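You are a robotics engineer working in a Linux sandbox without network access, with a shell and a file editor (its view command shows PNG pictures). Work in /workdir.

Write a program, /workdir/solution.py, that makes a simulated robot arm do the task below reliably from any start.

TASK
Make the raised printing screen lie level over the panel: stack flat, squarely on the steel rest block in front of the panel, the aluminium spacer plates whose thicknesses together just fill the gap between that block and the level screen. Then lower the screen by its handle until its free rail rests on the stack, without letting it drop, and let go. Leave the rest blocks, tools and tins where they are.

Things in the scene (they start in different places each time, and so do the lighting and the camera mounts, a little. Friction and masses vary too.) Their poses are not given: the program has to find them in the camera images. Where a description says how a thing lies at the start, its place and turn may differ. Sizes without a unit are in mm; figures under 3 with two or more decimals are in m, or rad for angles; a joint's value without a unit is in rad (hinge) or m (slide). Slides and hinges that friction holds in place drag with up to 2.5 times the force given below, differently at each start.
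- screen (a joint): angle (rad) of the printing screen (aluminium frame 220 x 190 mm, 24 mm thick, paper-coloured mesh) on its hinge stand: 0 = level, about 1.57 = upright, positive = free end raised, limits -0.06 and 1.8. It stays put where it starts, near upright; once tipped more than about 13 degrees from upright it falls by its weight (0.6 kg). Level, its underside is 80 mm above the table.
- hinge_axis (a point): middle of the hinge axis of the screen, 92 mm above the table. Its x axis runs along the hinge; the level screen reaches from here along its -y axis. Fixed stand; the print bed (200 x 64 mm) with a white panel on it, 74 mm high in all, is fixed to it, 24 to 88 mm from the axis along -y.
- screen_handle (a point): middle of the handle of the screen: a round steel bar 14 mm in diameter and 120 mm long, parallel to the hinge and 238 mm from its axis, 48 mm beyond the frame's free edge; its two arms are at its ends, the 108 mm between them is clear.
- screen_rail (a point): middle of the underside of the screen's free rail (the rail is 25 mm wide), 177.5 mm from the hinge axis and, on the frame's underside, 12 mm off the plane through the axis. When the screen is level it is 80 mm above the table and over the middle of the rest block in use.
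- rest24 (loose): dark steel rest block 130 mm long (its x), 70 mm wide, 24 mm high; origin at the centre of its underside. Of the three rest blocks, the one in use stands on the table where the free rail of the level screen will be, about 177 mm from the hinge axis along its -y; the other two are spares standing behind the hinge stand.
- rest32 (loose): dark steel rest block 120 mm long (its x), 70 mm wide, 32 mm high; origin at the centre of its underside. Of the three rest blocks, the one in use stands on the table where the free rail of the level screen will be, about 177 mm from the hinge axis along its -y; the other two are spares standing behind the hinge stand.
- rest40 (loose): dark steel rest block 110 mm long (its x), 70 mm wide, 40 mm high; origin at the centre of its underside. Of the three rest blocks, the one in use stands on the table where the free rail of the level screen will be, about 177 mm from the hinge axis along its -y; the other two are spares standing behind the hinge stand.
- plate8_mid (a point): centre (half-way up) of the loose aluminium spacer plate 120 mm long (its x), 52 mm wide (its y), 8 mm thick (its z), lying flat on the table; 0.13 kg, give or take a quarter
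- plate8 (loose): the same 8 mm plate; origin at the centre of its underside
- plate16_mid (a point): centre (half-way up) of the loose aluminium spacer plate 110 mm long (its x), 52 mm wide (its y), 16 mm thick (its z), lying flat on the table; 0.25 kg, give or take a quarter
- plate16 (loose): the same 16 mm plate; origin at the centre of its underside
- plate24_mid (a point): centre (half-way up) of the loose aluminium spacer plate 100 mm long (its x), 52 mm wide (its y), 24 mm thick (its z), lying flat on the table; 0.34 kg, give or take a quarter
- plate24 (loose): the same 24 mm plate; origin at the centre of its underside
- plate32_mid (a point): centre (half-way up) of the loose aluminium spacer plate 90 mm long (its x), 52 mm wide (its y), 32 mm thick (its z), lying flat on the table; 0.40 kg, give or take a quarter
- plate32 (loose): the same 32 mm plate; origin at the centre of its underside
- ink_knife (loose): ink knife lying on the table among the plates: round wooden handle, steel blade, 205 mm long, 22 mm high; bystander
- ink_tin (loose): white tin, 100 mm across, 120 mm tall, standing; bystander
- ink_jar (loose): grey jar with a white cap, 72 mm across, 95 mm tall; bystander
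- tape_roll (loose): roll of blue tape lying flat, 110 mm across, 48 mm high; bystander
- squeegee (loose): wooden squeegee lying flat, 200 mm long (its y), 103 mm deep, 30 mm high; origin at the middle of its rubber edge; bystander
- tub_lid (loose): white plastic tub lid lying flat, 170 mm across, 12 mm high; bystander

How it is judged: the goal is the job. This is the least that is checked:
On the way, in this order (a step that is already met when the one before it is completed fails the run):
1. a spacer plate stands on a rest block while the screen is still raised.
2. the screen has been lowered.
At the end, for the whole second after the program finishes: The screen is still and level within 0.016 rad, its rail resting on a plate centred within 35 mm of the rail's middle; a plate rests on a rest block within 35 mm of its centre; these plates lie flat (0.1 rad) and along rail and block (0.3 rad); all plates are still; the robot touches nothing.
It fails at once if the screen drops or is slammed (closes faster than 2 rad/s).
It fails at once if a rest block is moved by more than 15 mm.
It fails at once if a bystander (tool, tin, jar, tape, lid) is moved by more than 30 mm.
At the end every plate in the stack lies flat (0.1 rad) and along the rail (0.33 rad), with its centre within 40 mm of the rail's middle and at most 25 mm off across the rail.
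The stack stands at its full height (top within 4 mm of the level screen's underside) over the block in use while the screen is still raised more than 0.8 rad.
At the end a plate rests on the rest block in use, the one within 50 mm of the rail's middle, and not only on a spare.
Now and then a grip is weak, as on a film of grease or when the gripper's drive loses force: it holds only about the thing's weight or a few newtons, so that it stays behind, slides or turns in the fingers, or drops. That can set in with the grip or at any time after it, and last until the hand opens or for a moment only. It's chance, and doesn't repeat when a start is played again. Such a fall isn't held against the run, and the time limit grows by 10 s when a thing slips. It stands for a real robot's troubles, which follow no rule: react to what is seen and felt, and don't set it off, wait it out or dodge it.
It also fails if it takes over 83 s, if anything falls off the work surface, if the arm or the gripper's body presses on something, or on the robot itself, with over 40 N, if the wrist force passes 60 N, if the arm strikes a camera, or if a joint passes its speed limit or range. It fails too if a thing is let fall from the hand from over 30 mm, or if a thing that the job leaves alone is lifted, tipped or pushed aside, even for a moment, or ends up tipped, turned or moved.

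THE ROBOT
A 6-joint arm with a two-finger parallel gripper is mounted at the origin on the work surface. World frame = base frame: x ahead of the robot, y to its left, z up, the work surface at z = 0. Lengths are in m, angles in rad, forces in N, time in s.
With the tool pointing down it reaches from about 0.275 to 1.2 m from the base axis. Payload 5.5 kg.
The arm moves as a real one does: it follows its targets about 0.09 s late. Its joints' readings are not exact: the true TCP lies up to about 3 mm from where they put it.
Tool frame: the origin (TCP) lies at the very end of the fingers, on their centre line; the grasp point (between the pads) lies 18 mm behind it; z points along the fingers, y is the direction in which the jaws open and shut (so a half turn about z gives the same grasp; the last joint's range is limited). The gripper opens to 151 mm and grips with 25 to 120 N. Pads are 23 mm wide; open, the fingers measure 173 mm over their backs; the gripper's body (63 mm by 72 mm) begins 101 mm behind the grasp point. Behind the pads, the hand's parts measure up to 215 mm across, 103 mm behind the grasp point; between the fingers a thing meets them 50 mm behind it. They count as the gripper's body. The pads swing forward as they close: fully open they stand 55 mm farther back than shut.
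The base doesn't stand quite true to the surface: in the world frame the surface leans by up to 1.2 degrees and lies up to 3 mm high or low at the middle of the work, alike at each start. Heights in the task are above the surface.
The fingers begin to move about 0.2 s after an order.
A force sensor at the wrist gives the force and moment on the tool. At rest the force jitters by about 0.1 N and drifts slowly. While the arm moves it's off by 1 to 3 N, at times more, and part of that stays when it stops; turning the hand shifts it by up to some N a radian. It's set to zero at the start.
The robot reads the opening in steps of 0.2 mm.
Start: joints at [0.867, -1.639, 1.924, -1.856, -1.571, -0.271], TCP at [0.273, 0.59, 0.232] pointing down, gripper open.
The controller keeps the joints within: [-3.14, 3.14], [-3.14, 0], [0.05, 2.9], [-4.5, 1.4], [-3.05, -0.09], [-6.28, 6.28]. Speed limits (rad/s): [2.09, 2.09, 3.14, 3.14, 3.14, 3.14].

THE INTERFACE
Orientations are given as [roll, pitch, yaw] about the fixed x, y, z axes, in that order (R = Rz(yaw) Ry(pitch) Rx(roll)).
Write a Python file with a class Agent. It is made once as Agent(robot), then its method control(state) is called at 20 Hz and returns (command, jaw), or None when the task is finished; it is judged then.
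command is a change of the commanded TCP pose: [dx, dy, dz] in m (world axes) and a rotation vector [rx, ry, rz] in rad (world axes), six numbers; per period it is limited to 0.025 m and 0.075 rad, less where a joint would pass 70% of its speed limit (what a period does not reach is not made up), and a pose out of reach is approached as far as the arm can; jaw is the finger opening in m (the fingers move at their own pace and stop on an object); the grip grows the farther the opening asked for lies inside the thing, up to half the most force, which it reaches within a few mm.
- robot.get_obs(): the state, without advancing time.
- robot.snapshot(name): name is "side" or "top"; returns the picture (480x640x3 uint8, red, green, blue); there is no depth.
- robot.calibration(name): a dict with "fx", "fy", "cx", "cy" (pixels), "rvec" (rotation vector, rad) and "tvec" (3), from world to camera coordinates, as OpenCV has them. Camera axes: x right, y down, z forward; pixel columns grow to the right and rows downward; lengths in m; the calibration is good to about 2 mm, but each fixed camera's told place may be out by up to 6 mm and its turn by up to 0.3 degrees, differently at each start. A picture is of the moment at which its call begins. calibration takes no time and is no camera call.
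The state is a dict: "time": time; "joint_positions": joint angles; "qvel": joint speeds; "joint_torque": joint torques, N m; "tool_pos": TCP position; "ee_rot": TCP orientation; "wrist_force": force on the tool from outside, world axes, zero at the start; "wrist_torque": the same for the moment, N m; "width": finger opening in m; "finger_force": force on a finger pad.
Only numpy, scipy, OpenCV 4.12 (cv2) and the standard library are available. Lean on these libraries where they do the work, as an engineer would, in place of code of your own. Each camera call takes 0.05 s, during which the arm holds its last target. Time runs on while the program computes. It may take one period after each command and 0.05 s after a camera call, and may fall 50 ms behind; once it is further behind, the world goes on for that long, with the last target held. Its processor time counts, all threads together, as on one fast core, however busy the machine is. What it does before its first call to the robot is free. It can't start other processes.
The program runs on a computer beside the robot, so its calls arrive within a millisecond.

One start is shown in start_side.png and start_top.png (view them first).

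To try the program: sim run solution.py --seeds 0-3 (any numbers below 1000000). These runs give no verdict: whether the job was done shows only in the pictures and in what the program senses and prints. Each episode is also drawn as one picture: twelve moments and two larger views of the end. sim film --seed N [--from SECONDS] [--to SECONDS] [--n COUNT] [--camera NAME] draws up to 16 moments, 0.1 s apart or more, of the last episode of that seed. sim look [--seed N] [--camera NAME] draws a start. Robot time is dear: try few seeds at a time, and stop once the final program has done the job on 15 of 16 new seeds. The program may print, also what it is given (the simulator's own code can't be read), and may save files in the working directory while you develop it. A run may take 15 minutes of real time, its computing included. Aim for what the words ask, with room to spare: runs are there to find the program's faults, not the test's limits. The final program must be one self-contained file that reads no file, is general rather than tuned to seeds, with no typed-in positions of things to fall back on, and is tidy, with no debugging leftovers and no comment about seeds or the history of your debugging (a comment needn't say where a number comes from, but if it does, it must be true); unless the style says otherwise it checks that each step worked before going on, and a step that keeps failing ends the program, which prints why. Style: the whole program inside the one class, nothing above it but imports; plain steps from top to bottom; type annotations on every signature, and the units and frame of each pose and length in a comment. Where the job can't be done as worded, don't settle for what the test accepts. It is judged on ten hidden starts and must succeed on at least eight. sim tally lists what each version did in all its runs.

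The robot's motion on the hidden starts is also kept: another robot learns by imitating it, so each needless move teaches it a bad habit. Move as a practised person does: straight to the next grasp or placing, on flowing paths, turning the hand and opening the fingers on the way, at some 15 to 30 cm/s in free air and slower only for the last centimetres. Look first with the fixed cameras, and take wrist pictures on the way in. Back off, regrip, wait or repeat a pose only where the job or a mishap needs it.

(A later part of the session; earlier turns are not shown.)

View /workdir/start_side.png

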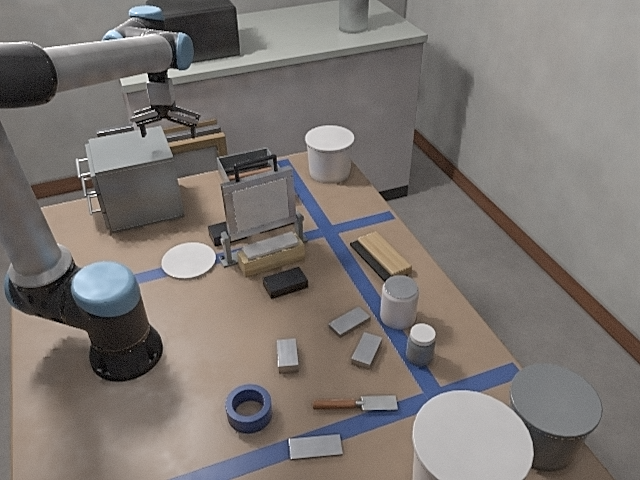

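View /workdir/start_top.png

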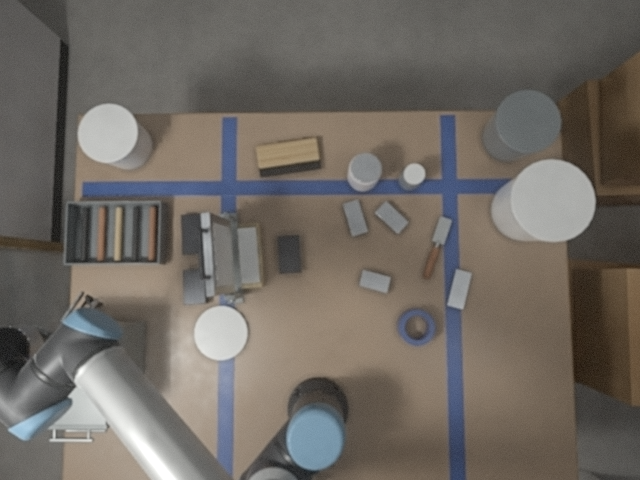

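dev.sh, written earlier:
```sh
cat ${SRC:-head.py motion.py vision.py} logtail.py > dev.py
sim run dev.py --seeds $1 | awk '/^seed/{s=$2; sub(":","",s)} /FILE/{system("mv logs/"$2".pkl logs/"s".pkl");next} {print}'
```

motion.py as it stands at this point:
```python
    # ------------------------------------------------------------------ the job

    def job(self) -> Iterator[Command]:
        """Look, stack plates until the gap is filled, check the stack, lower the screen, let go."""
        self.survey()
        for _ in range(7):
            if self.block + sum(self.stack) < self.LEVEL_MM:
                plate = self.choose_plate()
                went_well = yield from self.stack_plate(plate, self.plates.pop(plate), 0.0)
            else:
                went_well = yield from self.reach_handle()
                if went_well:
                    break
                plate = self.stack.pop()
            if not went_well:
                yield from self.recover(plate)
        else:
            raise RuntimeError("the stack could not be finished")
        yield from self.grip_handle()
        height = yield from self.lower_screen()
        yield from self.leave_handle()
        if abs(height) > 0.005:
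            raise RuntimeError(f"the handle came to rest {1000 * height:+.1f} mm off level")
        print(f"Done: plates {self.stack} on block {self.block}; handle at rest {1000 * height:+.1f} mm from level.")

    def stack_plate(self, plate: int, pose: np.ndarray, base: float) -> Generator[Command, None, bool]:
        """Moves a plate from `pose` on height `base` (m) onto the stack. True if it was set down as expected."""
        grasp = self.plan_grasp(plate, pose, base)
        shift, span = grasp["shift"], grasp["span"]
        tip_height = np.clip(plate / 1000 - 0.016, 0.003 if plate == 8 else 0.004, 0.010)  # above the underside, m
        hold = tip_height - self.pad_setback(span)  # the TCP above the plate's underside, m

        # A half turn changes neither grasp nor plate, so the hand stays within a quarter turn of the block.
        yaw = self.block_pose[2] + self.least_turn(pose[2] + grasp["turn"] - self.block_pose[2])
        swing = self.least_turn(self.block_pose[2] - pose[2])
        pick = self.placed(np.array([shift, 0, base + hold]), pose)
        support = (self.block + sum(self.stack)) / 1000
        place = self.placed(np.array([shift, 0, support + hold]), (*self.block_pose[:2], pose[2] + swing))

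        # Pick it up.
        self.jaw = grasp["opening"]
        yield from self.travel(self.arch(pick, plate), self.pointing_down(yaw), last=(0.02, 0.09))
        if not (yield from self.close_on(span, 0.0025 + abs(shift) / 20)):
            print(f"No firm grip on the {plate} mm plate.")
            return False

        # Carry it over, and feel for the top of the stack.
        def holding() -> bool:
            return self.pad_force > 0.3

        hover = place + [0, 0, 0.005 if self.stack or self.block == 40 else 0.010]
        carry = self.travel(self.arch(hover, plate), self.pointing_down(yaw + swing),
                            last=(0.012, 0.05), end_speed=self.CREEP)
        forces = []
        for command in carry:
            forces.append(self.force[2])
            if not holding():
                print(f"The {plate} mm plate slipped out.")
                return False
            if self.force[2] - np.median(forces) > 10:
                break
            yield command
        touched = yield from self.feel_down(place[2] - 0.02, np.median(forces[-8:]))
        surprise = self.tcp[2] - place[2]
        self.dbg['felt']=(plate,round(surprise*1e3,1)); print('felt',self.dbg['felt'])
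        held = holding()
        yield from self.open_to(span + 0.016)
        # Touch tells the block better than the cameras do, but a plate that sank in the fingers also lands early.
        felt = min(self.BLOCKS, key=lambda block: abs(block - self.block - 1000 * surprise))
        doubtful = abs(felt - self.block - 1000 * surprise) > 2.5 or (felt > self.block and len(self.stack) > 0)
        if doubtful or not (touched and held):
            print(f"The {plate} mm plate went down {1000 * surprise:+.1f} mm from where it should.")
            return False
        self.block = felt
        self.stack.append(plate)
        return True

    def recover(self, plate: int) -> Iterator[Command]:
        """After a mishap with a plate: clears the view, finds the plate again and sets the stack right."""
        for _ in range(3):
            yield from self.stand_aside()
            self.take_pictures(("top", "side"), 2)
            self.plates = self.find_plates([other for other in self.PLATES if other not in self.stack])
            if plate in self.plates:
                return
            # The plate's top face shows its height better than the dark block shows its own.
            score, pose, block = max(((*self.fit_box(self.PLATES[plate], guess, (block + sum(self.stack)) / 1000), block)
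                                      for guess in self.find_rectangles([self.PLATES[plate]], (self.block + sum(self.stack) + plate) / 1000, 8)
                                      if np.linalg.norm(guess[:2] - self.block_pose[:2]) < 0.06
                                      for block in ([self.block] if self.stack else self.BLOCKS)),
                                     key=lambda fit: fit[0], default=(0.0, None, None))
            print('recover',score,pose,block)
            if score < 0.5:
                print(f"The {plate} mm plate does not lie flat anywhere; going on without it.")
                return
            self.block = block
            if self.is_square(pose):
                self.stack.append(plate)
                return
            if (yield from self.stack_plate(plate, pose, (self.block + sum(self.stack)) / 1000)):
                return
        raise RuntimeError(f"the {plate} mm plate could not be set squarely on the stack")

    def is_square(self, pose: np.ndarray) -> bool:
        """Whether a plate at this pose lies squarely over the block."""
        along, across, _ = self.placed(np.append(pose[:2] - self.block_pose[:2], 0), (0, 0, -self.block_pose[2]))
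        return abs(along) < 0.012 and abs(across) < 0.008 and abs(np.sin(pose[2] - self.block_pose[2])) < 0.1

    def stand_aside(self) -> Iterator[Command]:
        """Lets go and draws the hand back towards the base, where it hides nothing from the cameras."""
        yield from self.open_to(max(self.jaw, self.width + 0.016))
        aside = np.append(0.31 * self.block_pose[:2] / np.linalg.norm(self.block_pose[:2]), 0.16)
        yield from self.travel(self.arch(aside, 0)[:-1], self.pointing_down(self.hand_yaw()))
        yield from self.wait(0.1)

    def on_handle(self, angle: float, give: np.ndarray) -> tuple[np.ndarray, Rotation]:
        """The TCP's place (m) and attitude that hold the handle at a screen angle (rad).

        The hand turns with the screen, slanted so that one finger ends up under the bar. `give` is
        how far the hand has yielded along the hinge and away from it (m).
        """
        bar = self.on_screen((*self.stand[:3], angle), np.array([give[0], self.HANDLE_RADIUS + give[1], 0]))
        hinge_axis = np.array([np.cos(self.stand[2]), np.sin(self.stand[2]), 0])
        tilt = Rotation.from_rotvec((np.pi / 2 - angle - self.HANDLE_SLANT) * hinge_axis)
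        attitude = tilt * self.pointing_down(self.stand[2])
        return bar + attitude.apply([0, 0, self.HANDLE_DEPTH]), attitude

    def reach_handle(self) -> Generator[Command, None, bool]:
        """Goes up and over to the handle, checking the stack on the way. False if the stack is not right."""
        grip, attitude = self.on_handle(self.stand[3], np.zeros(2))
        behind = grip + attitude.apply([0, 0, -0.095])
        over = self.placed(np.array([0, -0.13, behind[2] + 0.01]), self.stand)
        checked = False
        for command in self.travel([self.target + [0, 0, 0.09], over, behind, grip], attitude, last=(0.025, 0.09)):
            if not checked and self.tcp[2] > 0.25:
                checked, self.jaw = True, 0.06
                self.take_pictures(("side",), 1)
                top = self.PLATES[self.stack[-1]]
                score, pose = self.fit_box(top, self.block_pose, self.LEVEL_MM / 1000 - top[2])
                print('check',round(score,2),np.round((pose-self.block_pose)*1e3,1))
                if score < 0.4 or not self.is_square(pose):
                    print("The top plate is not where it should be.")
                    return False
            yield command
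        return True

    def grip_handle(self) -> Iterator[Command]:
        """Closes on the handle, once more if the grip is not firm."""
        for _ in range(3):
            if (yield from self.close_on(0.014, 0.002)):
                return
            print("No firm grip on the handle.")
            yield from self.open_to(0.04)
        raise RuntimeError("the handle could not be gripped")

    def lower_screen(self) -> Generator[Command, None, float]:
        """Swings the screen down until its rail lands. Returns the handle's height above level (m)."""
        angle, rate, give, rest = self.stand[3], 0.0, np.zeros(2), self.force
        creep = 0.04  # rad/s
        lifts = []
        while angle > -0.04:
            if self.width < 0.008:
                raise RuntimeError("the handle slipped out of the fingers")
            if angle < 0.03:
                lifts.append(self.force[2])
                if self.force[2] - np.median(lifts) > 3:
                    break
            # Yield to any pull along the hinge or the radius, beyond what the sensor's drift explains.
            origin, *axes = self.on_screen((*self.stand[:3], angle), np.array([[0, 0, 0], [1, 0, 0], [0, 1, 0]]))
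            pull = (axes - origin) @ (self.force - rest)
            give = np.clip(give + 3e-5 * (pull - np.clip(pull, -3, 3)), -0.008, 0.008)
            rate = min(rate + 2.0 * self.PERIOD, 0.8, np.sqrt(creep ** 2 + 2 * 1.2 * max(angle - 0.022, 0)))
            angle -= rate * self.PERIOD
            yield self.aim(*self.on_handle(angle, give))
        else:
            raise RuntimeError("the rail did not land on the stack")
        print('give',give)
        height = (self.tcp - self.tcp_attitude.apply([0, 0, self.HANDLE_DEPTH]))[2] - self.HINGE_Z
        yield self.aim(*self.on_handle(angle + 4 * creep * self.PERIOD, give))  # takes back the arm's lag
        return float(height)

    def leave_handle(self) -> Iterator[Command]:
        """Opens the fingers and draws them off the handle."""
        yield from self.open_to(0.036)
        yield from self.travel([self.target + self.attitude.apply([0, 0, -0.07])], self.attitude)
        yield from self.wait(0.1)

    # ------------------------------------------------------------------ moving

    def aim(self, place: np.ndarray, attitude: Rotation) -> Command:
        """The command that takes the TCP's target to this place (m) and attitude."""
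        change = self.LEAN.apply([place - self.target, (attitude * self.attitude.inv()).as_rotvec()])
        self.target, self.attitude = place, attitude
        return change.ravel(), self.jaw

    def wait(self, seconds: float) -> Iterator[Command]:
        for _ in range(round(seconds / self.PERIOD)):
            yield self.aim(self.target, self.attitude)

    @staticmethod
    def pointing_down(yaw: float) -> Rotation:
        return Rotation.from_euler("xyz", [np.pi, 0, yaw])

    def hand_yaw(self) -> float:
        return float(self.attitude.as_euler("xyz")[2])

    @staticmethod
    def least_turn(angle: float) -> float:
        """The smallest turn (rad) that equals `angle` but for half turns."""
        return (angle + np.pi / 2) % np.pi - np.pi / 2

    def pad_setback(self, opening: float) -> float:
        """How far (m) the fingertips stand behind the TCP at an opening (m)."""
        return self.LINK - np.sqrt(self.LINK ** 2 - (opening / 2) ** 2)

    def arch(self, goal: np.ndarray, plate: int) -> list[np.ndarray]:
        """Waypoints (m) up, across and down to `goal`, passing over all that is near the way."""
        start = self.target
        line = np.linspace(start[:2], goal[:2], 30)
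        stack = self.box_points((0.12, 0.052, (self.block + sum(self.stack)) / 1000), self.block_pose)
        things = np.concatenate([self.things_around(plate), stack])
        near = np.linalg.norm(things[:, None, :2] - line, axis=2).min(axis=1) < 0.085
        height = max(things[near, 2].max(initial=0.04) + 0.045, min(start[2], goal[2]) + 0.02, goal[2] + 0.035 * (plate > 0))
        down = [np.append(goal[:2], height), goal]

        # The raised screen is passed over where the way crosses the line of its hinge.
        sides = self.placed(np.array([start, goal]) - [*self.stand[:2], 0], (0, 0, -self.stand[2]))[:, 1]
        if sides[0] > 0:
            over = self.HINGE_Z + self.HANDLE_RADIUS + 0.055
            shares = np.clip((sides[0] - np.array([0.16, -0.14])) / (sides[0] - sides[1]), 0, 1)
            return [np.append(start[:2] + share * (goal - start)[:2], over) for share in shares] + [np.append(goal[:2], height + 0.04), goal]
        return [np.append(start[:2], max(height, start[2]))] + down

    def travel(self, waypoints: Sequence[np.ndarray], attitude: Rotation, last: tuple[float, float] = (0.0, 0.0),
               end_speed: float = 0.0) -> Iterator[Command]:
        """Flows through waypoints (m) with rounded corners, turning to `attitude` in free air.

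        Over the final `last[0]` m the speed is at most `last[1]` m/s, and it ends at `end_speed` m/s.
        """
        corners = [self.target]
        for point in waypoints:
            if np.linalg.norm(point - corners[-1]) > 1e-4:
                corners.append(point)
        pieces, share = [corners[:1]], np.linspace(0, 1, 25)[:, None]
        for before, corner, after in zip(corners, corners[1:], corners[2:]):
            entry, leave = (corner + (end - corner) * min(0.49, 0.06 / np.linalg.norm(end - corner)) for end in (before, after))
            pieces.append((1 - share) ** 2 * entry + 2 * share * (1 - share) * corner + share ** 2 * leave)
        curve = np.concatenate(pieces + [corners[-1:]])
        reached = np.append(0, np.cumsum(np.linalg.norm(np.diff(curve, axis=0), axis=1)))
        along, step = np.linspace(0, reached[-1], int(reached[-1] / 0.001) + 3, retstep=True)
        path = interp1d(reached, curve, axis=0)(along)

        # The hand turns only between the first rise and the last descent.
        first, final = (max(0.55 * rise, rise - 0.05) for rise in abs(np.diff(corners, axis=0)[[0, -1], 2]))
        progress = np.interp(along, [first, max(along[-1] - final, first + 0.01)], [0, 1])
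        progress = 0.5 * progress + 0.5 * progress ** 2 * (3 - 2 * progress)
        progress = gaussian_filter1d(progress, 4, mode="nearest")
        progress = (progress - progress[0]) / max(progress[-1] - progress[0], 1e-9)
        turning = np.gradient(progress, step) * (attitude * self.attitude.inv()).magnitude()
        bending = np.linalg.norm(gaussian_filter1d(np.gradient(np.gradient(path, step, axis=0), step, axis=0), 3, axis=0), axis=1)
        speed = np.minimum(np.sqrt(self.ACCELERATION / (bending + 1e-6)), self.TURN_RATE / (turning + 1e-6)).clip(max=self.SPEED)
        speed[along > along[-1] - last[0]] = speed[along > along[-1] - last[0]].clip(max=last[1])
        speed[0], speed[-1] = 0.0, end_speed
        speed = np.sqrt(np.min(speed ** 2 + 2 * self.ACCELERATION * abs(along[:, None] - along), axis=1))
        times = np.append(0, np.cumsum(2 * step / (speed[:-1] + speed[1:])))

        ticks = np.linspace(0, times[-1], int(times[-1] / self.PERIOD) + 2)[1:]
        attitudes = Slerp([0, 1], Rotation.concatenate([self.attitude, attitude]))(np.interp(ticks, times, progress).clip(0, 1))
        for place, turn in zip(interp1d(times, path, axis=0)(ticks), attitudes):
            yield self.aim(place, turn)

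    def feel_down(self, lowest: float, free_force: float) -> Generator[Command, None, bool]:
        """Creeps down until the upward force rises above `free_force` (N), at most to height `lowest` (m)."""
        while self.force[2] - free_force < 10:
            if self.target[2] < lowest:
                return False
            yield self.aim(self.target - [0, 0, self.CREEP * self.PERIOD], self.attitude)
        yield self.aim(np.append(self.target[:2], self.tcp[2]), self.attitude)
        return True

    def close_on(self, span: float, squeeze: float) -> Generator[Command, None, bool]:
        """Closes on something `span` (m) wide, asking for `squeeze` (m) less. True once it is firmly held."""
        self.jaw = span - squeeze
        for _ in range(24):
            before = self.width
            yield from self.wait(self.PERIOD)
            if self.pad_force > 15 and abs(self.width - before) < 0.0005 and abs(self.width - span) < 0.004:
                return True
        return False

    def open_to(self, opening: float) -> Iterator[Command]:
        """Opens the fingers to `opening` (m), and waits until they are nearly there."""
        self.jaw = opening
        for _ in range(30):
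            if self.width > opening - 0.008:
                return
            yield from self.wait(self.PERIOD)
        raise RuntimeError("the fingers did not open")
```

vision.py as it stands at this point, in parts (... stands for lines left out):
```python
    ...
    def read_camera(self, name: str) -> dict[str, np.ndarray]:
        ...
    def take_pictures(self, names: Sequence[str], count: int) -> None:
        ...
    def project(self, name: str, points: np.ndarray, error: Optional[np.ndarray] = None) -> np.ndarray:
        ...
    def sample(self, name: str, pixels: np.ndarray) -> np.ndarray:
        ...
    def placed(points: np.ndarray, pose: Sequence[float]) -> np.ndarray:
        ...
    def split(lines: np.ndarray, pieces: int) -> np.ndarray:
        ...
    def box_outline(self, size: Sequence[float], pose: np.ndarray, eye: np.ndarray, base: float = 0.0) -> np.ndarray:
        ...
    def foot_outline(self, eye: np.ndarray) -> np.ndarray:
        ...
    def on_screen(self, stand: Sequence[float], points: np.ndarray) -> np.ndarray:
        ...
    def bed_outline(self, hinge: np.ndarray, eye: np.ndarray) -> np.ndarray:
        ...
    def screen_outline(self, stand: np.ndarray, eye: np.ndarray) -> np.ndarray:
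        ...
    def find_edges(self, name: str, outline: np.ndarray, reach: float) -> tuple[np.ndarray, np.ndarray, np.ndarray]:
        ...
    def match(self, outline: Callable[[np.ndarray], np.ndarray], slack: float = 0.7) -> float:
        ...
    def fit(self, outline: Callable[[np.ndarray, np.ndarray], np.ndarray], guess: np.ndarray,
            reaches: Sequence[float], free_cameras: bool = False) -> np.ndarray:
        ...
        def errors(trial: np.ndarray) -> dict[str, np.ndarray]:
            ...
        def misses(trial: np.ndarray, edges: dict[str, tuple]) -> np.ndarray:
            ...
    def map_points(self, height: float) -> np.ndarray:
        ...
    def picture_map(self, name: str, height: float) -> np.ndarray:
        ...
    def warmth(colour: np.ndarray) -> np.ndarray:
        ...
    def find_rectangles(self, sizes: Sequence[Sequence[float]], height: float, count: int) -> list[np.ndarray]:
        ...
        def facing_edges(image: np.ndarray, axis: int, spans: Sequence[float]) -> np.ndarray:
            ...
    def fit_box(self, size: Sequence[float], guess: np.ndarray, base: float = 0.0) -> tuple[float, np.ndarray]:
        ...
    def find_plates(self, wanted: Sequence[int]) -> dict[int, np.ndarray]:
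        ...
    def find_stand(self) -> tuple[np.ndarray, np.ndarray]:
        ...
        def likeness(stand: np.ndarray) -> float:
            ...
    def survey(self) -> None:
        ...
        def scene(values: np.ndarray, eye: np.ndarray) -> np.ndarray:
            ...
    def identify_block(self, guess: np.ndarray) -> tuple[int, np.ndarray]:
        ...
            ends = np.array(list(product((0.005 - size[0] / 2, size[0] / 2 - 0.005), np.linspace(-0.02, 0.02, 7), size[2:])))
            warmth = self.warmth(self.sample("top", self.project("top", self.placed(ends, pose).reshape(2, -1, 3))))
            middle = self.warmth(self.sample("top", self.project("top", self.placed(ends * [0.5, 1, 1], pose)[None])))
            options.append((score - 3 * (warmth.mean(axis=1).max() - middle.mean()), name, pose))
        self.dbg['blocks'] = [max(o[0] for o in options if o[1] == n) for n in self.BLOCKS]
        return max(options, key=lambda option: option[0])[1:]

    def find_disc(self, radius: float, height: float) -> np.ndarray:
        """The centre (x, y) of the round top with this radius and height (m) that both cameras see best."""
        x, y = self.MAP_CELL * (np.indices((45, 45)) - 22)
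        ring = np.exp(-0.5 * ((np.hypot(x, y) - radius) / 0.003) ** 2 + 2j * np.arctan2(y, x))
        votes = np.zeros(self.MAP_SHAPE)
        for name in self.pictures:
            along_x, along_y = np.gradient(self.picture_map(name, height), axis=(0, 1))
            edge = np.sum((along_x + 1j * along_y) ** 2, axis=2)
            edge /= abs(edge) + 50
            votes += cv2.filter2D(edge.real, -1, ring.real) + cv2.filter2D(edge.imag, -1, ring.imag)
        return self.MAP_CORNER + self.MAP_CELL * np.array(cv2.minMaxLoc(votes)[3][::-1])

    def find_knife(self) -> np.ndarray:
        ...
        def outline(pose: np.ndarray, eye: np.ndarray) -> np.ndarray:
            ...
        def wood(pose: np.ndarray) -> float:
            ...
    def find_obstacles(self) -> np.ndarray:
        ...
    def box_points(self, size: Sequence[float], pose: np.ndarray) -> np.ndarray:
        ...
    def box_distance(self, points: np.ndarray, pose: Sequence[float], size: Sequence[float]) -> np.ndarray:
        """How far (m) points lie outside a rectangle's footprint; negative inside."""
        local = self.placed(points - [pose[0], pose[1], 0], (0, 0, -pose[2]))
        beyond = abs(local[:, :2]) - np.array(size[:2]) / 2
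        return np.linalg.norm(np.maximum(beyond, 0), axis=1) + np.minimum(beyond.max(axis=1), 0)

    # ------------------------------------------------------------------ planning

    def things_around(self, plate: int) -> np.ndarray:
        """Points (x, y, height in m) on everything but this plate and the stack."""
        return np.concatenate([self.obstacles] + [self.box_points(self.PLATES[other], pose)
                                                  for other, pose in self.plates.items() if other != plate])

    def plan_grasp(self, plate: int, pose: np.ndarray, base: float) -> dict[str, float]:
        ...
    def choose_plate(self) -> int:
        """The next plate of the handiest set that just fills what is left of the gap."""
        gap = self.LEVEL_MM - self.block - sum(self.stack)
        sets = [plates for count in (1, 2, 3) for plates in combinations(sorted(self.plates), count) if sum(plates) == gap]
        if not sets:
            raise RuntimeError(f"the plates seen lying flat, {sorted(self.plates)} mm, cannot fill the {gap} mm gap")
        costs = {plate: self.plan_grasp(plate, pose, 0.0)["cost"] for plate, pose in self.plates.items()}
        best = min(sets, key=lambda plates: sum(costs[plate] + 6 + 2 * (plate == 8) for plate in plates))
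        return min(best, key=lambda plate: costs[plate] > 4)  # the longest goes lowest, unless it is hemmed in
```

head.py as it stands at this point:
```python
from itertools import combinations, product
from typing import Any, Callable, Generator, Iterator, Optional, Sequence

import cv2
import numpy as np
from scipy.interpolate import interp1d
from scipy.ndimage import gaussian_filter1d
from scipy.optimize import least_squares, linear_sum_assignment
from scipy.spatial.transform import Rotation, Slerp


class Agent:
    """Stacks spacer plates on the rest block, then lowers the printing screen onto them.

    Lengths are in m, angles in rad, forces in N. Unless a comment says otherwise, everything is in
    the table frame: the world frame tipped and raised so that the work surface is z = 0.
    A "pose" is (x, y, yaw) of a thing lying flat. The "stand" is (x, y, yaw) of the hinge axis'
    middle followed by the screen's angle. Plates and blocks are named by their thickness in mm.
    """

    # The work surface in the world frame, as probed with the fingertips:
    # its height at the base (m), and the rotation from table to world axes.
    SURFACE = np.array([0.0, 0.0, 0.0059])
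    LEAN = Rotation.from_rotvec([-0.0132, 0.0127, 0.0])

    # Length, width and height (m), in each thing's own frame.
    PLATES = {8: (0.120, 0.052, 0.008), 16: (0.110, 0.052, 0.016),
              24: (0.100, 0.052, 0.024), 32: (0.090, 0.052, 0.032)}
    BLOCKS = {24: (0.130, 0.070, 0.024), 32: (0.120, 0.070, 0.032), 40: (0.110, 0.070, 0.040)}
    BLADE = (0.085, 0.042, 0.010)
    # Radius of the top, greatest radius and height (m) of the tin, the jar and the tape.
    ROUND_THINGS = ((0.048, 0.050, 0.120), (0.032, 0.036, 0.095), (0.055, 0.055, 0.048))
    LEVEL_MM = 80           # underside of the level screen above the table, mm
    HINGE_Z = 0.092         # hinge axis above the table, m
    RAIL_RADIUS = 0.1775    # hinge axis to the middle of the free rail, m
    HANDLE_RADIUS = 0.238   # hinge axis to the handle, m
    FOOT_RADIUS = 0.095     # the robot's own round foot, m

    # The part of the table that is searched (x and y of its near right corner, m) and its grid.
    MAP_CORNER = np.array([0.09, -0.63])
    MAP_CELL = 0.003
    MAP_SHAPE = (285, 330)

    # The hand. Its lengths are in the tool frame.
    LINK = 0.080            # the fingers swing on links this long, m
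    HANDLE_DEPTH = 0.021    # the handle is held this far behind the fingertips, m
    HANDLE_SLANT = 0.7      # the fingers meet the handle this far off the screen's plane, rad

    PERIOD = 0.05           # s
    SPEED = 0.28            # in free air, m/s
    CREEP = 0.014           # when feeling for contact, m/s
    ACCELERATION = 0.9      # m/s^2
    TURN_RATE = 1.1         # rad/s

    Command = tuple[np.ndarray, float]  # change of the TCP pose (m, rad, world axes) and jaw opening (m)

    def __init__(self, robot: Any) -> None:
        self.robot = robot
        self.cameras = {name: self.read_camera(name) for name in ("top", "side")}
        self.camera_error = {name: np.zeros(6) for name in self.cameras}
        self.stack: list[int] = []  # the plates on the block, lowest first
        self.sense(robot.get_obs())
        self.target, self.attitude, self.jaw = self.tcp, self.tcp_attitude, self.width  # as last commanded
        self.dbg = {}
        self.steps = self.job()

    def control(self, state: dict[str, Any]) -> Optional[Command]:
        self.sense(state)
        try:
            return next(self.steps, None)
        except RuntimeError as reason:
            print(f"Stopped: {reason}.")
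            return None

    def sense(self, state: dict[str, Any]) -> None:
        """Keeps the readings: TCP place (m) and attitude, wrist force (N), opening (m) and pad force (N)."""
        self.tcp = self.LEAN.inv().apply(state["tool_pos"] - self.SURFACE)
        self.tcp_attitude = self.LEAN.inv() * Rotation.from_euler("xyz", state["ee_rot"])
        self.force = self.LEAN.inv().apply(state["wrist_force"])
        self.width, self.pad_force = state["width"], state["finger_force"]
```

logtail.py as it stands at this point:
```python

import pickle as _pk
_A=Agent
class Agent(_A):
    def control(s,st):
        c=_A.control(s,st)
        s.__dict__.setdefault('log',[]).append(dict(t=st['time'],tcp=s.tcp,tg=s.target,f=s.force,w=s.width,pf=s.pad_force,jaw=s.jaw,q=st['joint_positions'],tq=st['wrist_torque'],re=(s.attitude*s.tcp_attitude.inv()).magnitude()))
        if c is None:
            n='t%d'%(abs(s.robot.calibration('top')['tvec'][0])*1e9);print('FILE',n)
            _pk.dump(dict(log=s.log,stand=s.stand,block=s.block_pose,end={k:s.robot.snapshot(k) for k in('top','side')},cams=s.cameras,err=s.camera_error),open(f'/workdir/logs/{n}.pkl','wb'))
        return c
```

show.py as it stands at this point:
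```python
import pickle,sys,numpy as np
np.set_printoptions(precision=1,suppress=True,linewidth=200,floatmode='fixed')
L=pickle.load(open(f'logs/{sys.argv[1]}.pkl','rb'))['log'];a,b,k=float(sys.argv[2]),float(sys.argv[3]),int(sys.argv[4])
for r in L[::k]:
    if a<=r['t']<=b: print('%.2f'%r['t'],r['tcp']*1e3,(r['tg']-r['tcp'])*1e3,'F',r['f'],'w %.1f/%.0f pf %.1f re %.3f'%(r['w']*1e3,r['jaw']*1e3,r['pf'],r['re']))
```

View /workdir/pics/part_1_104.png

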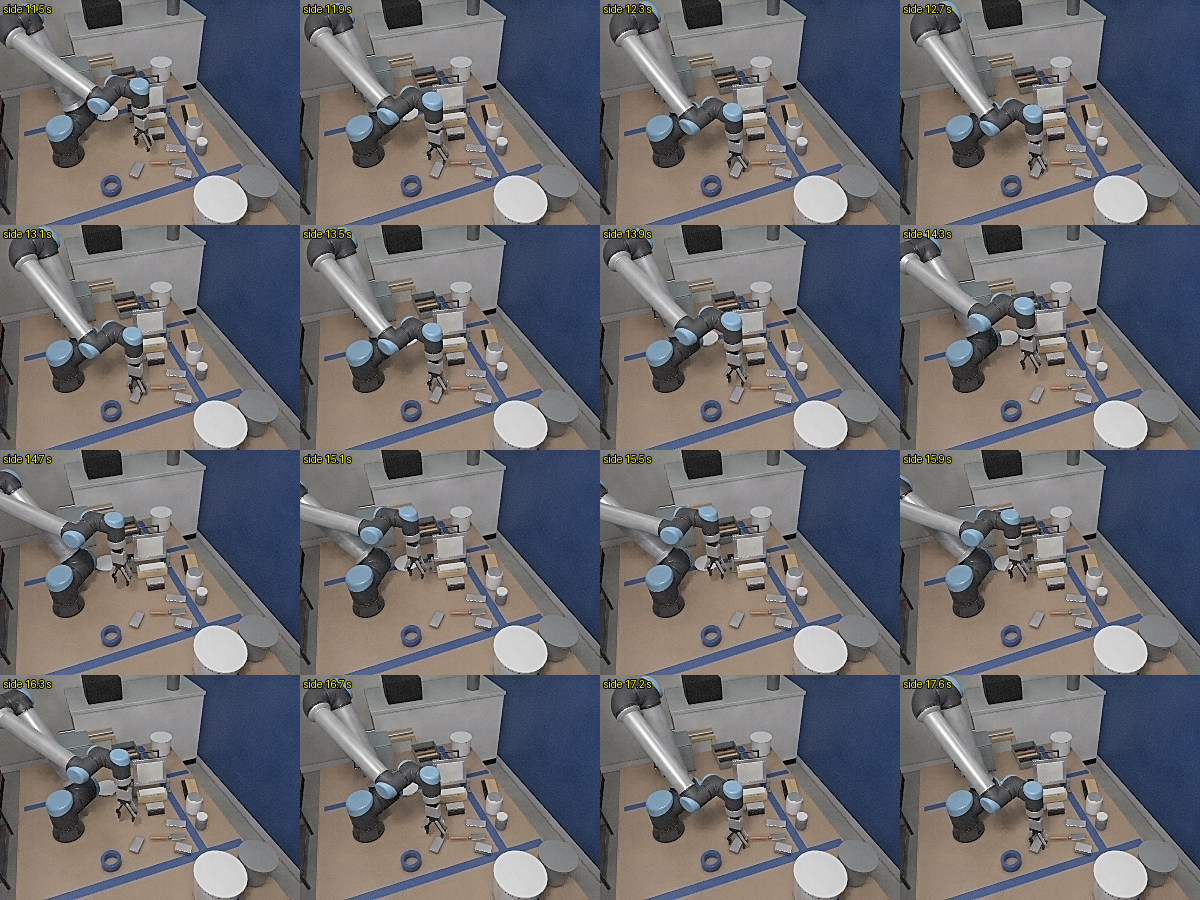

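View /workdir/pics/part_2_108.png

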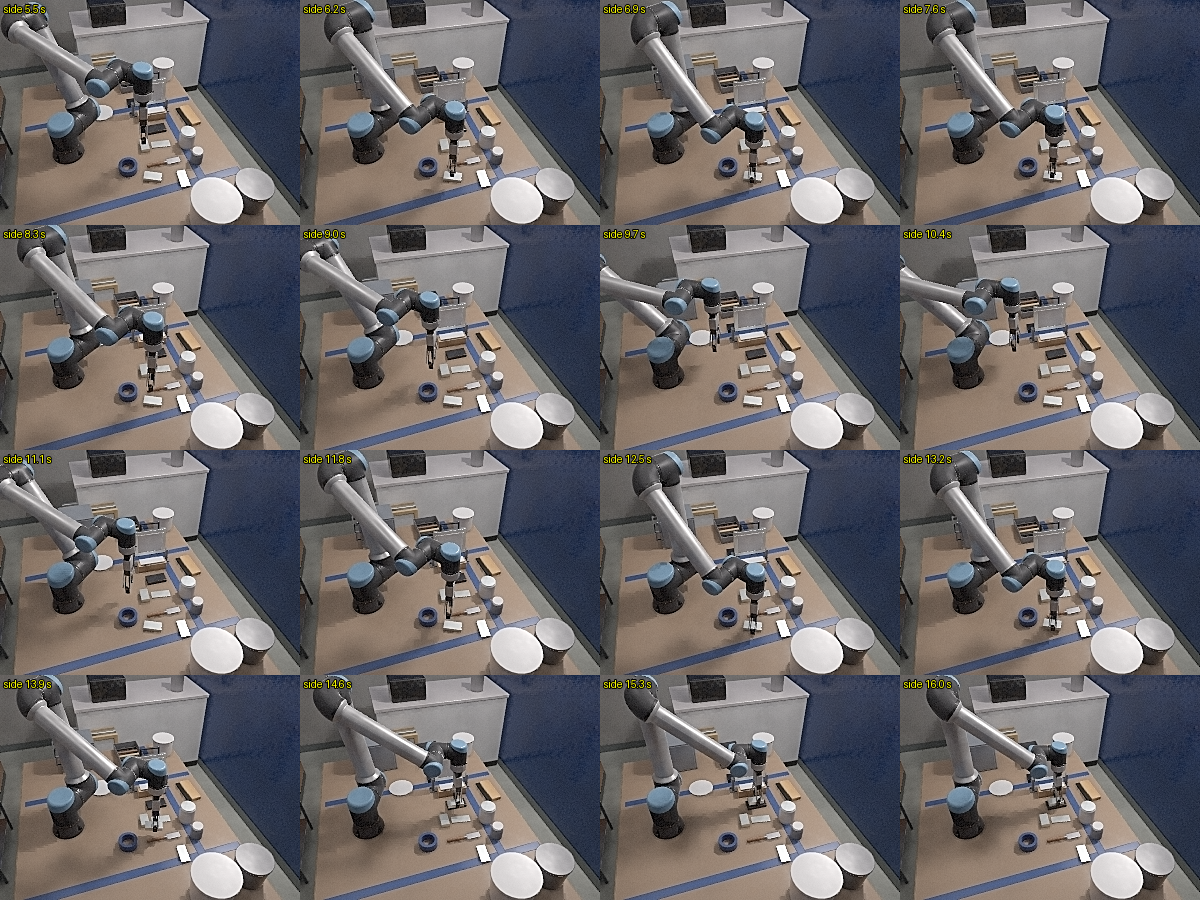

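```bash
cd /workdir; cat > motion.py <<'E'
    # ------------------------------------------------------------------ the job

    def job(self) -> Iterator[Command]:
        """Look, stack plates until the gap is filled, check the stack, lower the screen, let go."""
        self.survey()
        just_looked = False
        for _ in range(9):
            if self.stack_top() < self.LEVEL_MM:
                plate = self.choose_plate()
                went_well = yield from self.stack_plate(plate, self.plates.pop(plate), 0.0)
            elif (yield from self.reach_handle(check_stack=not just_looked)):
                break
            else:
                plate, went_well = self.stack.pop(), False
            just_looked = not went_well
            if not went_well:
                yield from self.recover(plate)
        else:
            raise RuntimeError("the stack could not be finished")

        if not (yield from self.grip(self.HANDLE_DIAMETER, 0.002)):
            raise RuntimeError("the handle could not be gripped")
        height = yield from self.lower_screen()
        yield from self.open_to(0.036)
        yield from self.travel([self.target + self.attitude.apply([0, 0, -0.07])], self.attitude)
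        if abs(height) > 0.005:
            raise RuntimeError(f"the handle came to rest {1000 * height:+.1f} mm off level")
        print(f"Done: plates {self.stack} on block {self.block}, handle at rest {1000 * height:+.1f} mm from level.")

    def stack_top(self) -> int:
        """The height of the block and the plates on it, mm."""
        return self.block + sum(self.stack)

    def stack_plate(self, plate: int, pose: np.ndarray, base: float) -> Generator[Command, None, bool]:
        """Moves a plate from `pose` on height `base` (m) onto the stack. True if it was set down as expected."""
        grasp = self.plan_grasp(plate, pose, base)
        shift, span = grasp["shift"], grasp["span"]

        # A half turn changes neither grasp nor plate, so the hand stays within a quarter turn of the block.
        yaw = self.block_pose[2] + self.least_turn(pose[2] + grasp["turn"] - self.block_pose[2])
        swing = self.least_turn(self.block_pose[2] - pose[2])
        hold = self.TIP_HEIGHTS[plate] - self.pad_setback(span)  # the TCP above the plate's underside, m
        pick = self.placed(np.array([shift, 0, base + hold]), pose)
        place = self.placed(np.array([shift, 0, self.stack_top() / 1000 + hold]), (*self.block_pose[:2], pose[2] + swing))

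        # Pick it up and carry it over. If it stays behind at the lift, it is still right under the hand.
        self.jaw = grasp["opening"]
        approach = self.arch(pick, plate)
        for _ in range(3):
            yield from self.travel(approach, self.pointing_down(yaw), last=(0.02, 0.09))
            if not (yield from self.grip(span, 0.0025 + abs(shift) / 20)):
                print(f"No grip on the {plate} mm plate.")
                return False
            if (yield from self.carry(plate, place, self.pointing_down(yaw + swing))):
                break
            print(f"The {plate} mm plate slipped out.")
            if np.linalg.norm(self.tcp - pick) > 0.04:
                return False
            yield from self.open_to(grasp["opening"])
            approach = [pick]
        else:
            return False

        # Touch tells the block better than the cameras do, but a plate that sank in the fingers also lands early.
        surprise = 1000 * (self.tcp[2] - place[2])  # mm
        print('felt', plate, round(surprise, 1))
        felt = min(self.BLOCKS, key=lambda block: abs(block - self.block - surprise))
        doubtful = abs(felt - self.block - surprise) > 2.5 or (felt > self.block and len(self.stack) > 0)
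        yield from self.open_to(span + 0.016)
        if doubtful:
            print(f"The {plate} mm plate landed {surprise:+.1f} mm from the expected height.")
            return False
        self.block = felt
        self.stack.append(plate)
        return True

    def carry(self, plate: int, place: np.ndarray, attitude: Rotation) -> Generator[Command, None, bool]:
        """Takes the TCP towards `place` (m) until the held plate lands. False if the plate is lost."""
        hover = 0.005 if self.stack or self.block == max(self.BLOCKS) else 0.010  # m; the block may be a taller one
        way = self.plan_way(self.arch(place + [0, 0, hover], plate), attitude, last=(0.012, 0.05), end_speed=self.CREEP)
        way += [(place + [0, 0, height], attitude) for height in np.arange(hover, -0.02, -self.CREEP * self.PERIOD)[1:]]
        free = [self.force[2]]  # upward wrist force while the plate hangs free, N
        for pose in way:
            if self.pad_force < 0.3:
                return False
            # Above the expected height a light touch is the low end of a tilted plate, which is pressed level.
            push = self.force[2] - np.median(free[-8:])
            above = self.tcp[2] - place[2]
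            if np.linalg.norm(self.tcp[:2] - place[:2]) < 0.01 and push > (2.0 if above < 0.001 else 10.0):
                yield self.aim(np.append(self.target[:2], self.tcp[2]), self.attitude)
                return True
            if push < 2.0 or above > 0.025:
                free.append(self.force[2])
            yield self.aim(*pose)
        raise RuntimeError("nothing was felt where the stack should be")

    def recover(self, plate: int) -> Iterator[Command]:
        """After a mishap with a plate: clears the view, finds the plate again and sets the stack right."""
        for _ in range(3):
            yield from self.stand_aside()
            self.take_pictures(("top", "side"), 2)
            self.plates = self.find_plates([other for other in self.PLATES if other not in self.stack])
            pose = self.find_on_stack(plate)
            if pose is None:
                if plate not in self.plates:
                    print(f"The {plate} mm plate is not seen lying flat; going on without it.")
                return
            self.plates.pop(plate, None)
            if self.is_square(pose):
                self.stack.append(plate)
                return
            if (yield from self.stack_plate(plate, pose, self.stack_top() / 1000)):
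                return
        raise RuntimeError(f"the {plate} mm plate could not be set squarely on the stack")

    def stand_aside(self) -> Iterator[Command]:
        """Lets go and draws the hand back towards the base, where it hides nothing from the cameras."""
        yield from self.open_to(max(self.jaw, self.width + 0.016 * (self.pad_force > 0)))
        aside = np.append(0.31 * self.block_pose[:2] / np.linalg.norm(self.block_pose[:2]), 0.12)
        yaw = self.attitude.as_euler("xyz")[2]
        yield from self.travel(self.arch(aside, None)[:-1], self.pointing_down(yaw))

    def on_handle(self, angle: float, give: np.ndarray) -> tuple[np.ndarray, Rotation]:
        """The TCP's place (m) and attitude that hold the handle at a screen angle (rad).

        The hand turns with the screen, slanted so that one finger ends up under the bar. `give` is
        how far the hand has yielded along the hinge and away from it (m).
        """
        bar = self.on_screen((*self.stand[:3], angle), np.array([give[0], self.HANDLE_RADIUS + give[1], 0]))
        hinge_axis = np.array([np.cos(self.stand[2]), np.sin(self.stand[2]), 0])
        tilt = Rotation.from_rotvec((np.pi / 2 - angle - self.HANDLE_SLANT) * hinge_axis)
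        attitude = tilt * self.pointing_down(self.stand[2])
        return bar + attitude.apply([0, 0, self.HANDLE_DEPTH]), attitude

    def reach_handle(self, check_stack: bool) -> Generator[Command, None, bool]:
        """Goes up and over to the handle. False if a look at the stack on the way shows it askew."""
        grip, attitude = self.on_handle(self.stand[3], np.zeros(2))
        behind = grip + attitude.apply([0, 0, -0.095])
        over = self.placed(np.array([0, -0.13, behind[2] + 0.01]), self.stand)
        for pose in self.plan_way([self.target + [0, 0, 0.09], over, behind, grip], attitude, last=(0.025, 0.09)):
            if self.tcp[2] > 0.25:
                self.jaw = 0.06
                if check_stack and not self.top_plate_is_square():
                    print("The top plate is not where it should be.")
                    return False
                check_stack = False
            yield self.aim(*pose)
        return True

    def lower_screen(self) -> Generator[Command, None, float]:
        """Swings the screen down until its rail lands. Returns the handle's height above level (m)."""
        creep = 0.04  # rad/s
        angle, rate, give, force_at_grip = self.stand[3], 0.0, np.zeros(2), self.force
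        free = []  # upward wrist force just before the landing, N
        while angle > -0.04:
            if self.pad_force < 0.3 and self.width < self.HANDLE_DIAMETER:
                raise RuntimeError("the handle slipped out of the fingers")
            if angle < 0.03:
                free.append(self.force[2])
                if self.force[2] - np.median(free) > 3:
                    height = (self.tcp - self.tcp_attitude.apply([0, 0, self.HANDLE_DEPTH]))[2] - self.HINGE_Z
                    yield self.aim(*self.on_handle(angle + 4 * creep * self.PERIOD, give))  # takes back the arm's lag
                    return float(height)

            # Yield to any pull along the hinge or the radius, beyond what the sensor's drift explains.
            origin, *axes = self.on_screen((*self.stand[:3], angle), np.array([[0, 0, 0], [1, 0, 0], [0, 1, 0]]))
            pull = (axes - origin) @ (self.force - force_at_grip)
            give = np.clip(give + 3e-5 * (pull - np.clip(pull, -3, 3)), -0.008, 0.008)
            rate = min(rate + 2.0 * self.PERIOD, 0.8, np.sqrt(creep ** 2 + 2 * 1.2 * max(angle - 0.022, 0)))
            angle -= rate * self.PERIOD
            yield self.aim(*self.on_handle(angle, give))
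        raise RuntimeError("the rail did not land on the stack")

    # ------------------------------------------------------------------ arm and fingers

    def aim(self, place: np.ndarray, attitude: Rotation) -> Command:
        """The command that takes the TCP's target to this place (m) and attitude."""
        change = self.LEAN.apply([place - self.target, (attitude * self.attitude.inv()).as_rotvec()])
        self.target, self.attitude = place, attitude
        return change.ravel(), self.jaw

    def travel(self, waypoints: Sequence[np.ndarray], attitude: Rotation,
               last: tuple[float, float] = (0.0, 0.0)) -> Iterator[Command]:
        """Follows the way through waypoints (m) to its end; see `plan_way`."""
        for pose in self.plan_way(waypoints, attitude, last):
            yield self.aim(*pose)

    def grip(self, span: float, squeeze: float) -> Generator[Command, None, bool]:
        """Closes on a thing `span` (m) wide, asking for `squeeze` (m) less, and again if the grip feels weak."""
        for _ in range(3):
            self.jaw = span - squeeze
            widths = [self.width]
            while len(widths) < 24 and not (self.width < span + 0.003 and np.ptp(widths[-2:]) < 0.0005):
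                yield self.aim(self.target, self.attitude)
                widths.append(self.width)
            if self.pad_force < 0.3 or self.width > span + 0.003:
                return False
            if self.pad_force > 12:
                return True
            print("The grip is weak.")
            yield from self.open_to(span + 0.016)
        return False

    def open_to(self, opening: float) -> Iterator[Command]:
        """Opens the fingers to `opening` (m), and waits until they are nearly there."""
        self.jaw = opening
        for _ in range(30):
            if self.width > opening - 0.008:
                return
            yield self.aim(self.target, self.attitude)
        raise RuntimeError("the fingers did not open")

    def pad_setback(self, opening: float) -> float:
        """How far (m) the fingertips stand behind the TCP at an opening (m)."""
        return self.LINK - np.sqrt(self.LINK ** 2 - (opening / 2) ** 2)

    @staticmethod
    def pointing_down(yaw: float) -> Rotation:
        """The tool's attitude with the fingers down and its x axis at `yaw` (rad)."""
        return Rotation.from_euler("xyz", [np.pi, 0, yaw])

    @staticmethod
    def least_turn(angle: float) -> float:
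        """The smallest turn (rad) that equals `angle` but for half turns."""
        return (angle + np.pi / 2) % np.pi - np.pi / 2

    # ------------------------------------------------------------------ ways

    def arch(self, goal: np.ndarray, plate: Optional[int]) -> list[np.ndarray]:
        """Waypoints (m) up, across and down to `goal`, over everything near the way but the plate being moved."""
        start = self.target
        stack = self.box_points((*self.PLATES[8][:2], self.stack_top() / 1000), self.block_pose)
        things = np.concatenate([self.things_around(plate), stack])
        near = cdist(things[:, :2], np.linspace(start[:2], goal[:2], 30)).min(axis=1) < 0.085
        height = max(things[near, 2].max(initial=0.04) + 0.045, goal[2] + 0.035)

        # From behind the hinge, the way leads over the raised screen.
        behind = self.seen_from(np.array([start, goal]), self.stand)[:, 1]
        if behind[0] > 0:
            shares = np.clip((behind[0] - np.array([0.16, -0.14])) / (behind[0] - behind[1]), 0, 1)
            over = [np.append((start + share * (goal - start))[:2], self.HINGE_Z + self.HANDLE_RADIUS + 0.055)
                    for share in shares]
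            return over + [np.append(goal[:2], height + 0.04), goal]
        return [np.append(start[:2], max(height, start[2])), np.append(goal[:2], height), goal]

    def plan_way(self, waypoints: Sequence[np.ndarray], attitude: Rotation, last: tuple[float, float],
                 end_speed: float = 0.0) -> list[tuple[np.ndarray, Rotation]]:
        """The TCP's place (m) and attitude for each period, flowing through waypoints (m) and turning to `attitude`.

        Over the final `last[0]` m the speed is at most `last[1]` m/s, and it ends at `end_speed` m/s.
        """
        # Round the corners, and lay points along the curve about a millimetre apart.
        corners = np.array([self.target, *waypoints])
        corners = corners[np.append(True, np.linalg.norm(np.diff(corners, axis=0), axis=1) > 1e-6)]
        pieces, share = [corners[:1]], np.linspace(0, 1, 25)[:, None]
        for before, corner, after in zip(corners, corners[1:], corners[2:]):
            entry, leave = (corner + (end - corner) * min(0.49, 0.06 / np.linalg.norm(end - corner)) for end in (before, after))
            pieces.append((1 - share) ** 2 * entry + 2 * share * (1 - share) * corner + share ** 2 * leave)
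        curve = np.concatenate(pieces + [corners[-1:]])
        reached = np.append(0, np.cumsum(np.linalg.norm(np.diff(curve, axis=0), axis=1)))
        along, step = np.linspace(0, reached[-1], int(reached[-1] / 0.001) + 3, retstep=True)
        path = interp1d(reached, curve, axis=0)(along)

        # The hand turns between the first rise and the last descent, where it is clear of things.
        first, final = (min(max(0.55 * rise, rise - 0.05), 0.4 * along[-1])
                        for rise in abs(np.diff(corners[:, 2])[[0, -1]]))
        turned = gaussian_filter1d(np.interp(along, [first, along[-1] - final], [0, 1]), 10, mode="nearest")
        turned = (turned - turned[0]) / (turned[-1] - turned[0])

        # Go as fast as the bends, the turning and the acceleration allow.
        turning = np.gradient(turned, step) * (attitude * self.attitude.inv()).magnitude()
        bending = np.linalg.norm(gaussian_filter1d(np.gradient(np.gradient(path, step, axis=0), step, axis=0), 3, axis=0), axis=1)
        speed = np.min([np.sqrt(self.ACCELERATION / (bending + 1e-6)), self.TURN_RATE / (turning + 1e-6),
                        np.where(along > along[-1] - last[0], last[1], self.SPEED)], axis=0)
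        speed[0], speed[-1] = 0.0, end_speed
        gain = 2 * self.ACCELERATION * along
        speed = np.sqrt(np.minimum(np.minimum.accumulate(speed ** 2 - gain) + gain,
                                   np.minimum.accumulate((speed ** 2 + gain)[::-1])[::-1] - gain))
        times = np.append(0, np.cumsum(2 * step / (speed[:-1] + speed[1:])))

        ticks = np.linspace(0, times[-1], int(times[-1] / self.PERIOD) + 2)[1:]
        attitudes = Slerp([0, 1], Rotation.concatenate([self.attitude, attitude]))(np.interp(ticks, times, turned))
        return list(zip(interp1d(times, path, axis=0)(ticks), attitudes))

E
python3 - <<'E'
s=open('vision.py').read()
def R(a,b):
    global s
    assert a in s,a
    s=s.replace(a,b)
R('''    @staticmethod
    def split(''','''    def seen_from(self, points: np.ndarray, pose: Sequence[float]) -> np.ndarray:
        """Takes points (m) from the table frame to the frame of a thing at `pose`."""
        return self.placed(points - [pose[0], pose[1], 0], (0, 0, -pose[2]))

    @staticmethod
    def split(''')
R('''        local = self.placed(points - [pose[0], pose[1], 0], (0, 0, -pose[2]))
        beyond = abs(local[:, :2])''','''        beyond = abs(self.seen_from(points, pose)[:, :2])''')
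R("def things_around(self, plate: int)","def things_around(self, plate: Optional[int])")
R("self.LEVEL_MM - self.block - sum(self.stack)","self.LEVEL_MM - self.stack_top()")
R('''    def find_disc(''','''    def find_on_stack(self, plate: int) -> Optional[np.ndarray]:
        """The plate's pose if it lies flat on the stack. Its height there also settles which block is under it."""
        size, below = self.PLATES[plate], sum(self.stack)
        guesses = [guess for guess in self.find_rectangles([size], self.stack_top() / 1000 + size[2], 10)
                   if np.linalg.norm(guess[:2] - self.block_pose[:2]) < 0.06]
        fits = [(*self.fit_box(size, guess, (block + below) / 1000), block)
                for guess, block in product(guesses, [self.block] if self.stack else self.BLOCKS)]
        print('onstack', [(round(f[0], 2), f[2]) for f in fits])
        score, pose, block = max(fits, key=lambda fit: fit[0], default=(0.0, None, None))
        if score < 0.5:
            return None
        self.block = block
        return pose

    def top_plate_is_square(self) -> bool:
        """Whether one side picture shows the last plate squarely on the full stack."""
        self.take_pictures(("side",), 1)
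        size = self.PLATES[self.stack[-1]]
        score, pose = self.fit_box(size, self.block_pose, self.LEVEL_MM / 1000 - size[2])
        print('check', round(score, 2), np.round((pose - self.block_pose) * 1e3, 1))
        return score > 0.35 and self.is_square(pose)

    def is_square(self, pose: np.ndarray) -> bool:
        """Whether a plate at this pose lies squarely over the block."""
        along, across, _ = self.seen_from(np.append(pose[:2], 0), self.block_pose)
        return abs(along) < 0.012 and abs(across) < 0.008 and abs(self.least_turn(pose[2] - self.block_pose[2])) < 0.1

    def find_disc(''')
open('vision.py','w').write(s)
s=open('head.py').read()
R("from scipy.spatial.tr","from scipy.spatial.distance import cdist\nfrom scipy.spatial.tr")
R("    HANDLE_DEPTH","    TIP_HEIGHTS = {8: 0.003, 16: 0.004, 24: 0.008, 32: 0.010}  # fingertips above a held plate's underside, m\n    HANDLE_DEPTH")
R("    FOOT_RADIUS","    HANDLE_DIAMETER = 0.014  # m\n    FOOT_RADIUS")
open('head.py','w').write(s)
E
cat > logtail.py <<'E'

import pickle as _pk
_A=Agent
class Agent(_A):
    def take_pictures(s,names,count):
        _A.take_pictures(s,names,count); s.__dict__.setdefault('shots',[]).append({k:v.astype(np.uint8) for k,v in s.pictures.items()})
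    def control(s,st):
        if not hasattr(s,'fh'):
            n='t%d'%(abs(s.robot.calibration('top')['tvec'][0])*1e9);print('FILE',n);s.fh=open(f'/workdir/logs/{n}.pkl','wb')
        c=_A.control(s,st)
        r=dict(t=st['time'],tcp=s.tcp,tg=s.target,f=s.force,w=s.width,pf=s.pad_force,jaw=s.jaw,q=st['joint_positions'],tq=st['wrist_torque'],re=(s.attitude*s.tcp_attitude.inv()).magnitude())
        if c is None: s.take_pictures(('top','side'),1)
        if s.shots: r.update(shots=s.shots,stand=getattr(s,'stand',0),block=getattr(s,'block_pose',0),bk=getattr(s,'block',0),stack=list(s.stack),cams=s.cameras,err=s.camera_error);s.shots=[]
        _pk.dump(r,s.fh);s.fh.flush()
        if c is not None and 'inject' in globals(): c=inject(s,c)
        return c
E
cat > lg.py <<'E'
import pickle
def rd(i):
    f=open(f'logs/{i}.pkl','rb');L=[]
    while 1:
        try:L.append(pickle.load(f))
        except EOFError:return L
E
sed -i "s/L=pickle.load(open(f'logs\/{sys.argv\[1\]}.pkl','rb'))\['log'\]/from lg import rd;L=rd(sys.argv[1])/" show.py
bash dev.sh 104,108,112-121 | grep -v "drawn"
```

```text
seed 104: ran (24.7 s, 1.6 s of it while the program computed)
  peaks (forces smoothed over 0.04 s; joint_speed as a share of its limit): {'wrist_N': 13.81, 'joint_speed': 0.49}
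  printed:
    felt 16 0.3
    felt 24 0.2
    check 0.8 [-2.  -1.7 -0.9]
    Done: plates [16, 24] on block 40, handle at rest -1.3 mm from level.
seed 108: ran (24.44 s, 1.64 s of it while the program computed)
  peaks (forces smoothed over 0.04 s; joint_speed as a share of its limit): {'wrist_N': 17.96, 'joint_speed': 0.44}
  printed:
    felt 24 -0.0
    felt 32 0.3
    check 0.89 [ 0.5  0.9 16.9]
    Done: plates [24, 32] on block 24, handle at rest -1.3 mm from level.
seed 112: ran (25.27 s, 1.57 s of it while the program computed)
  peaks (forces smoothed over 0.04 s; joint_speed as a share of its limit): {'wrist_N': 20.54, 'joint_speed': 0.39}
  printed:
    felt 16 0.1
    felt 32 0.2
    check 0.91 [ 0.5 -0.2 21.1]
    Done: plates [16, 32] on block 32, handle at rest -1.2 mm from level.
seed 113: ran (22.81 s, 1.51 s of it while the program computed)
  peaks (forces smoothed over 0.04 s; joint_speed as a share of its limit): {'wrist_N': 20.5, 'joint_speed': 0.48}
  printed:
    felt 16 0.1
    felt 24 0.2
    check 0.68 [-2.4 -0.7  6.1]
    Done: plates [16, 24] on block 40, handle at rest -0.9 mm from level.
seed 114: ran (23.0 s, 1.55 s of it while the program computed)
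  peaks (forces smoothed over 0.04 s; joint_speed as a share of its limit): {'wrist_N': 18.09, 'joint_speed': 0.49}
  printed:
    felt 16 0.1
    felt 32 0.1
    check 0.86 [-0.5  0.4 -0.4]
    Done: plates [16, 32] on block 32, handle at rest -1.2 mm from level.
seed 115: ran (26.27 s, 1.88 s of it while the program computed)
  peaks (forces smoothed over 0.04 s; joint_speed as a share of its limit): {'wrist_N': 17.05, 'joint_speed': 0.48}
  printed:
    felt 16 2.9
    The 16 mm plate landed +2.9 mm from the expected height.
    onstack [(0.41, 24), (0.45, 32), (0.77, 40)]
    felt 24 0.2
    check 0.88 [-0.3  0.6  8.7]
    Done: plates [16, 24] on block 40, handle at rest -1.5 mm from level.
seed 116: ran (25.42 s, 2.17 s of it while the program computed)
  peaks (forces smoothed over 0.04 s; joint_speed as a share of its limit): {'wrist_N': 14.13, 'joint_speed': 0.43}
  printed:
    felt 24 5.4
    The 24 mm plate landed +5.4 mm from the expected height.
    onstack [(0.9, 24), (0.59, 32), (0.3, 40)]
    felt 32 0.1
    check 0.96 [-0.1  1.3  7.4]
    Done: plates [24, 32] on block 24, handle at rest -0.7 mm from level.
seed 117: ran (26.27 s, 1.48 s of it while the program computed)
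  peaks (forces smoothed over 0.04 s; joint_speed as a share of its limit): {'wrist_N': 13.58, 'joint_speed': 0.42}
  printed:
    felt 24 0.2
    felt 32 0.1
    check 0.74 [ 1.8 -4.1  9.1]
    Done: plates [24, 32] on block 24, handle at rest -1.0 mm from level.
seed 118: ran (24.22 s, 1.57 s of it while the program computed)
  peaks (forces smoothed over 0.04 s; joint_speed as a share of its limit): {'wrist_N': 17.32, 'joint_speed': 0.42}
  printed:
    felt 16 0.3
    felt 32 0.2
    check 0.77 [-0.3 -0.3 17.8]
    Done: plates [16, 32] on block 32, handle at rest -1.2 mm from level.
seed 119: ran (26.32 s, 1.57 s of it while the program computed)
  peaks (forces smoothed over 0.04 s; joint_speed as a share of its limit): {'wrist_N': 12.62, 'joint_speed': 0.44}
  printed:
    felt 24 0.2
    felt 32 0.2
    check 0.85 [-2.7 -1.9 -5.5]
    Done: plates [24, 32] on block 24, handle at rest -1.5 mm from level.
seed 120: ran (24.52 s, 1.32 s of it while the program computed)
  peaks (forces smoothed over 0.04 s; joint_speed as a share of its limit): {'wrist_N': 13.02, 'joint_speed': 0.38}
  printed:
    felt 8 0.1
    felt 32 -0.0
    check 0.82 [-1.4  0.5 17.8]
    Done: plates [8, 32] on block 40, handle at rest -1.1 mm from level.
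seed 121: ran (25.38 s, 1.53 s of it while the program computed)
  peaks (forces smoothed over 0.04 s; joint_speed as a share of its limit): {'wrist_N': 11.72, 'joint_speed': 0.4}
  printed:
    felt 16 0.2
    felt 24 0.1
    check 0.81 [-0.5  1.2  7.5]
    Done: plates [16, 24] on block 40, handle at rest -1.0 mm from level.
12 run
```

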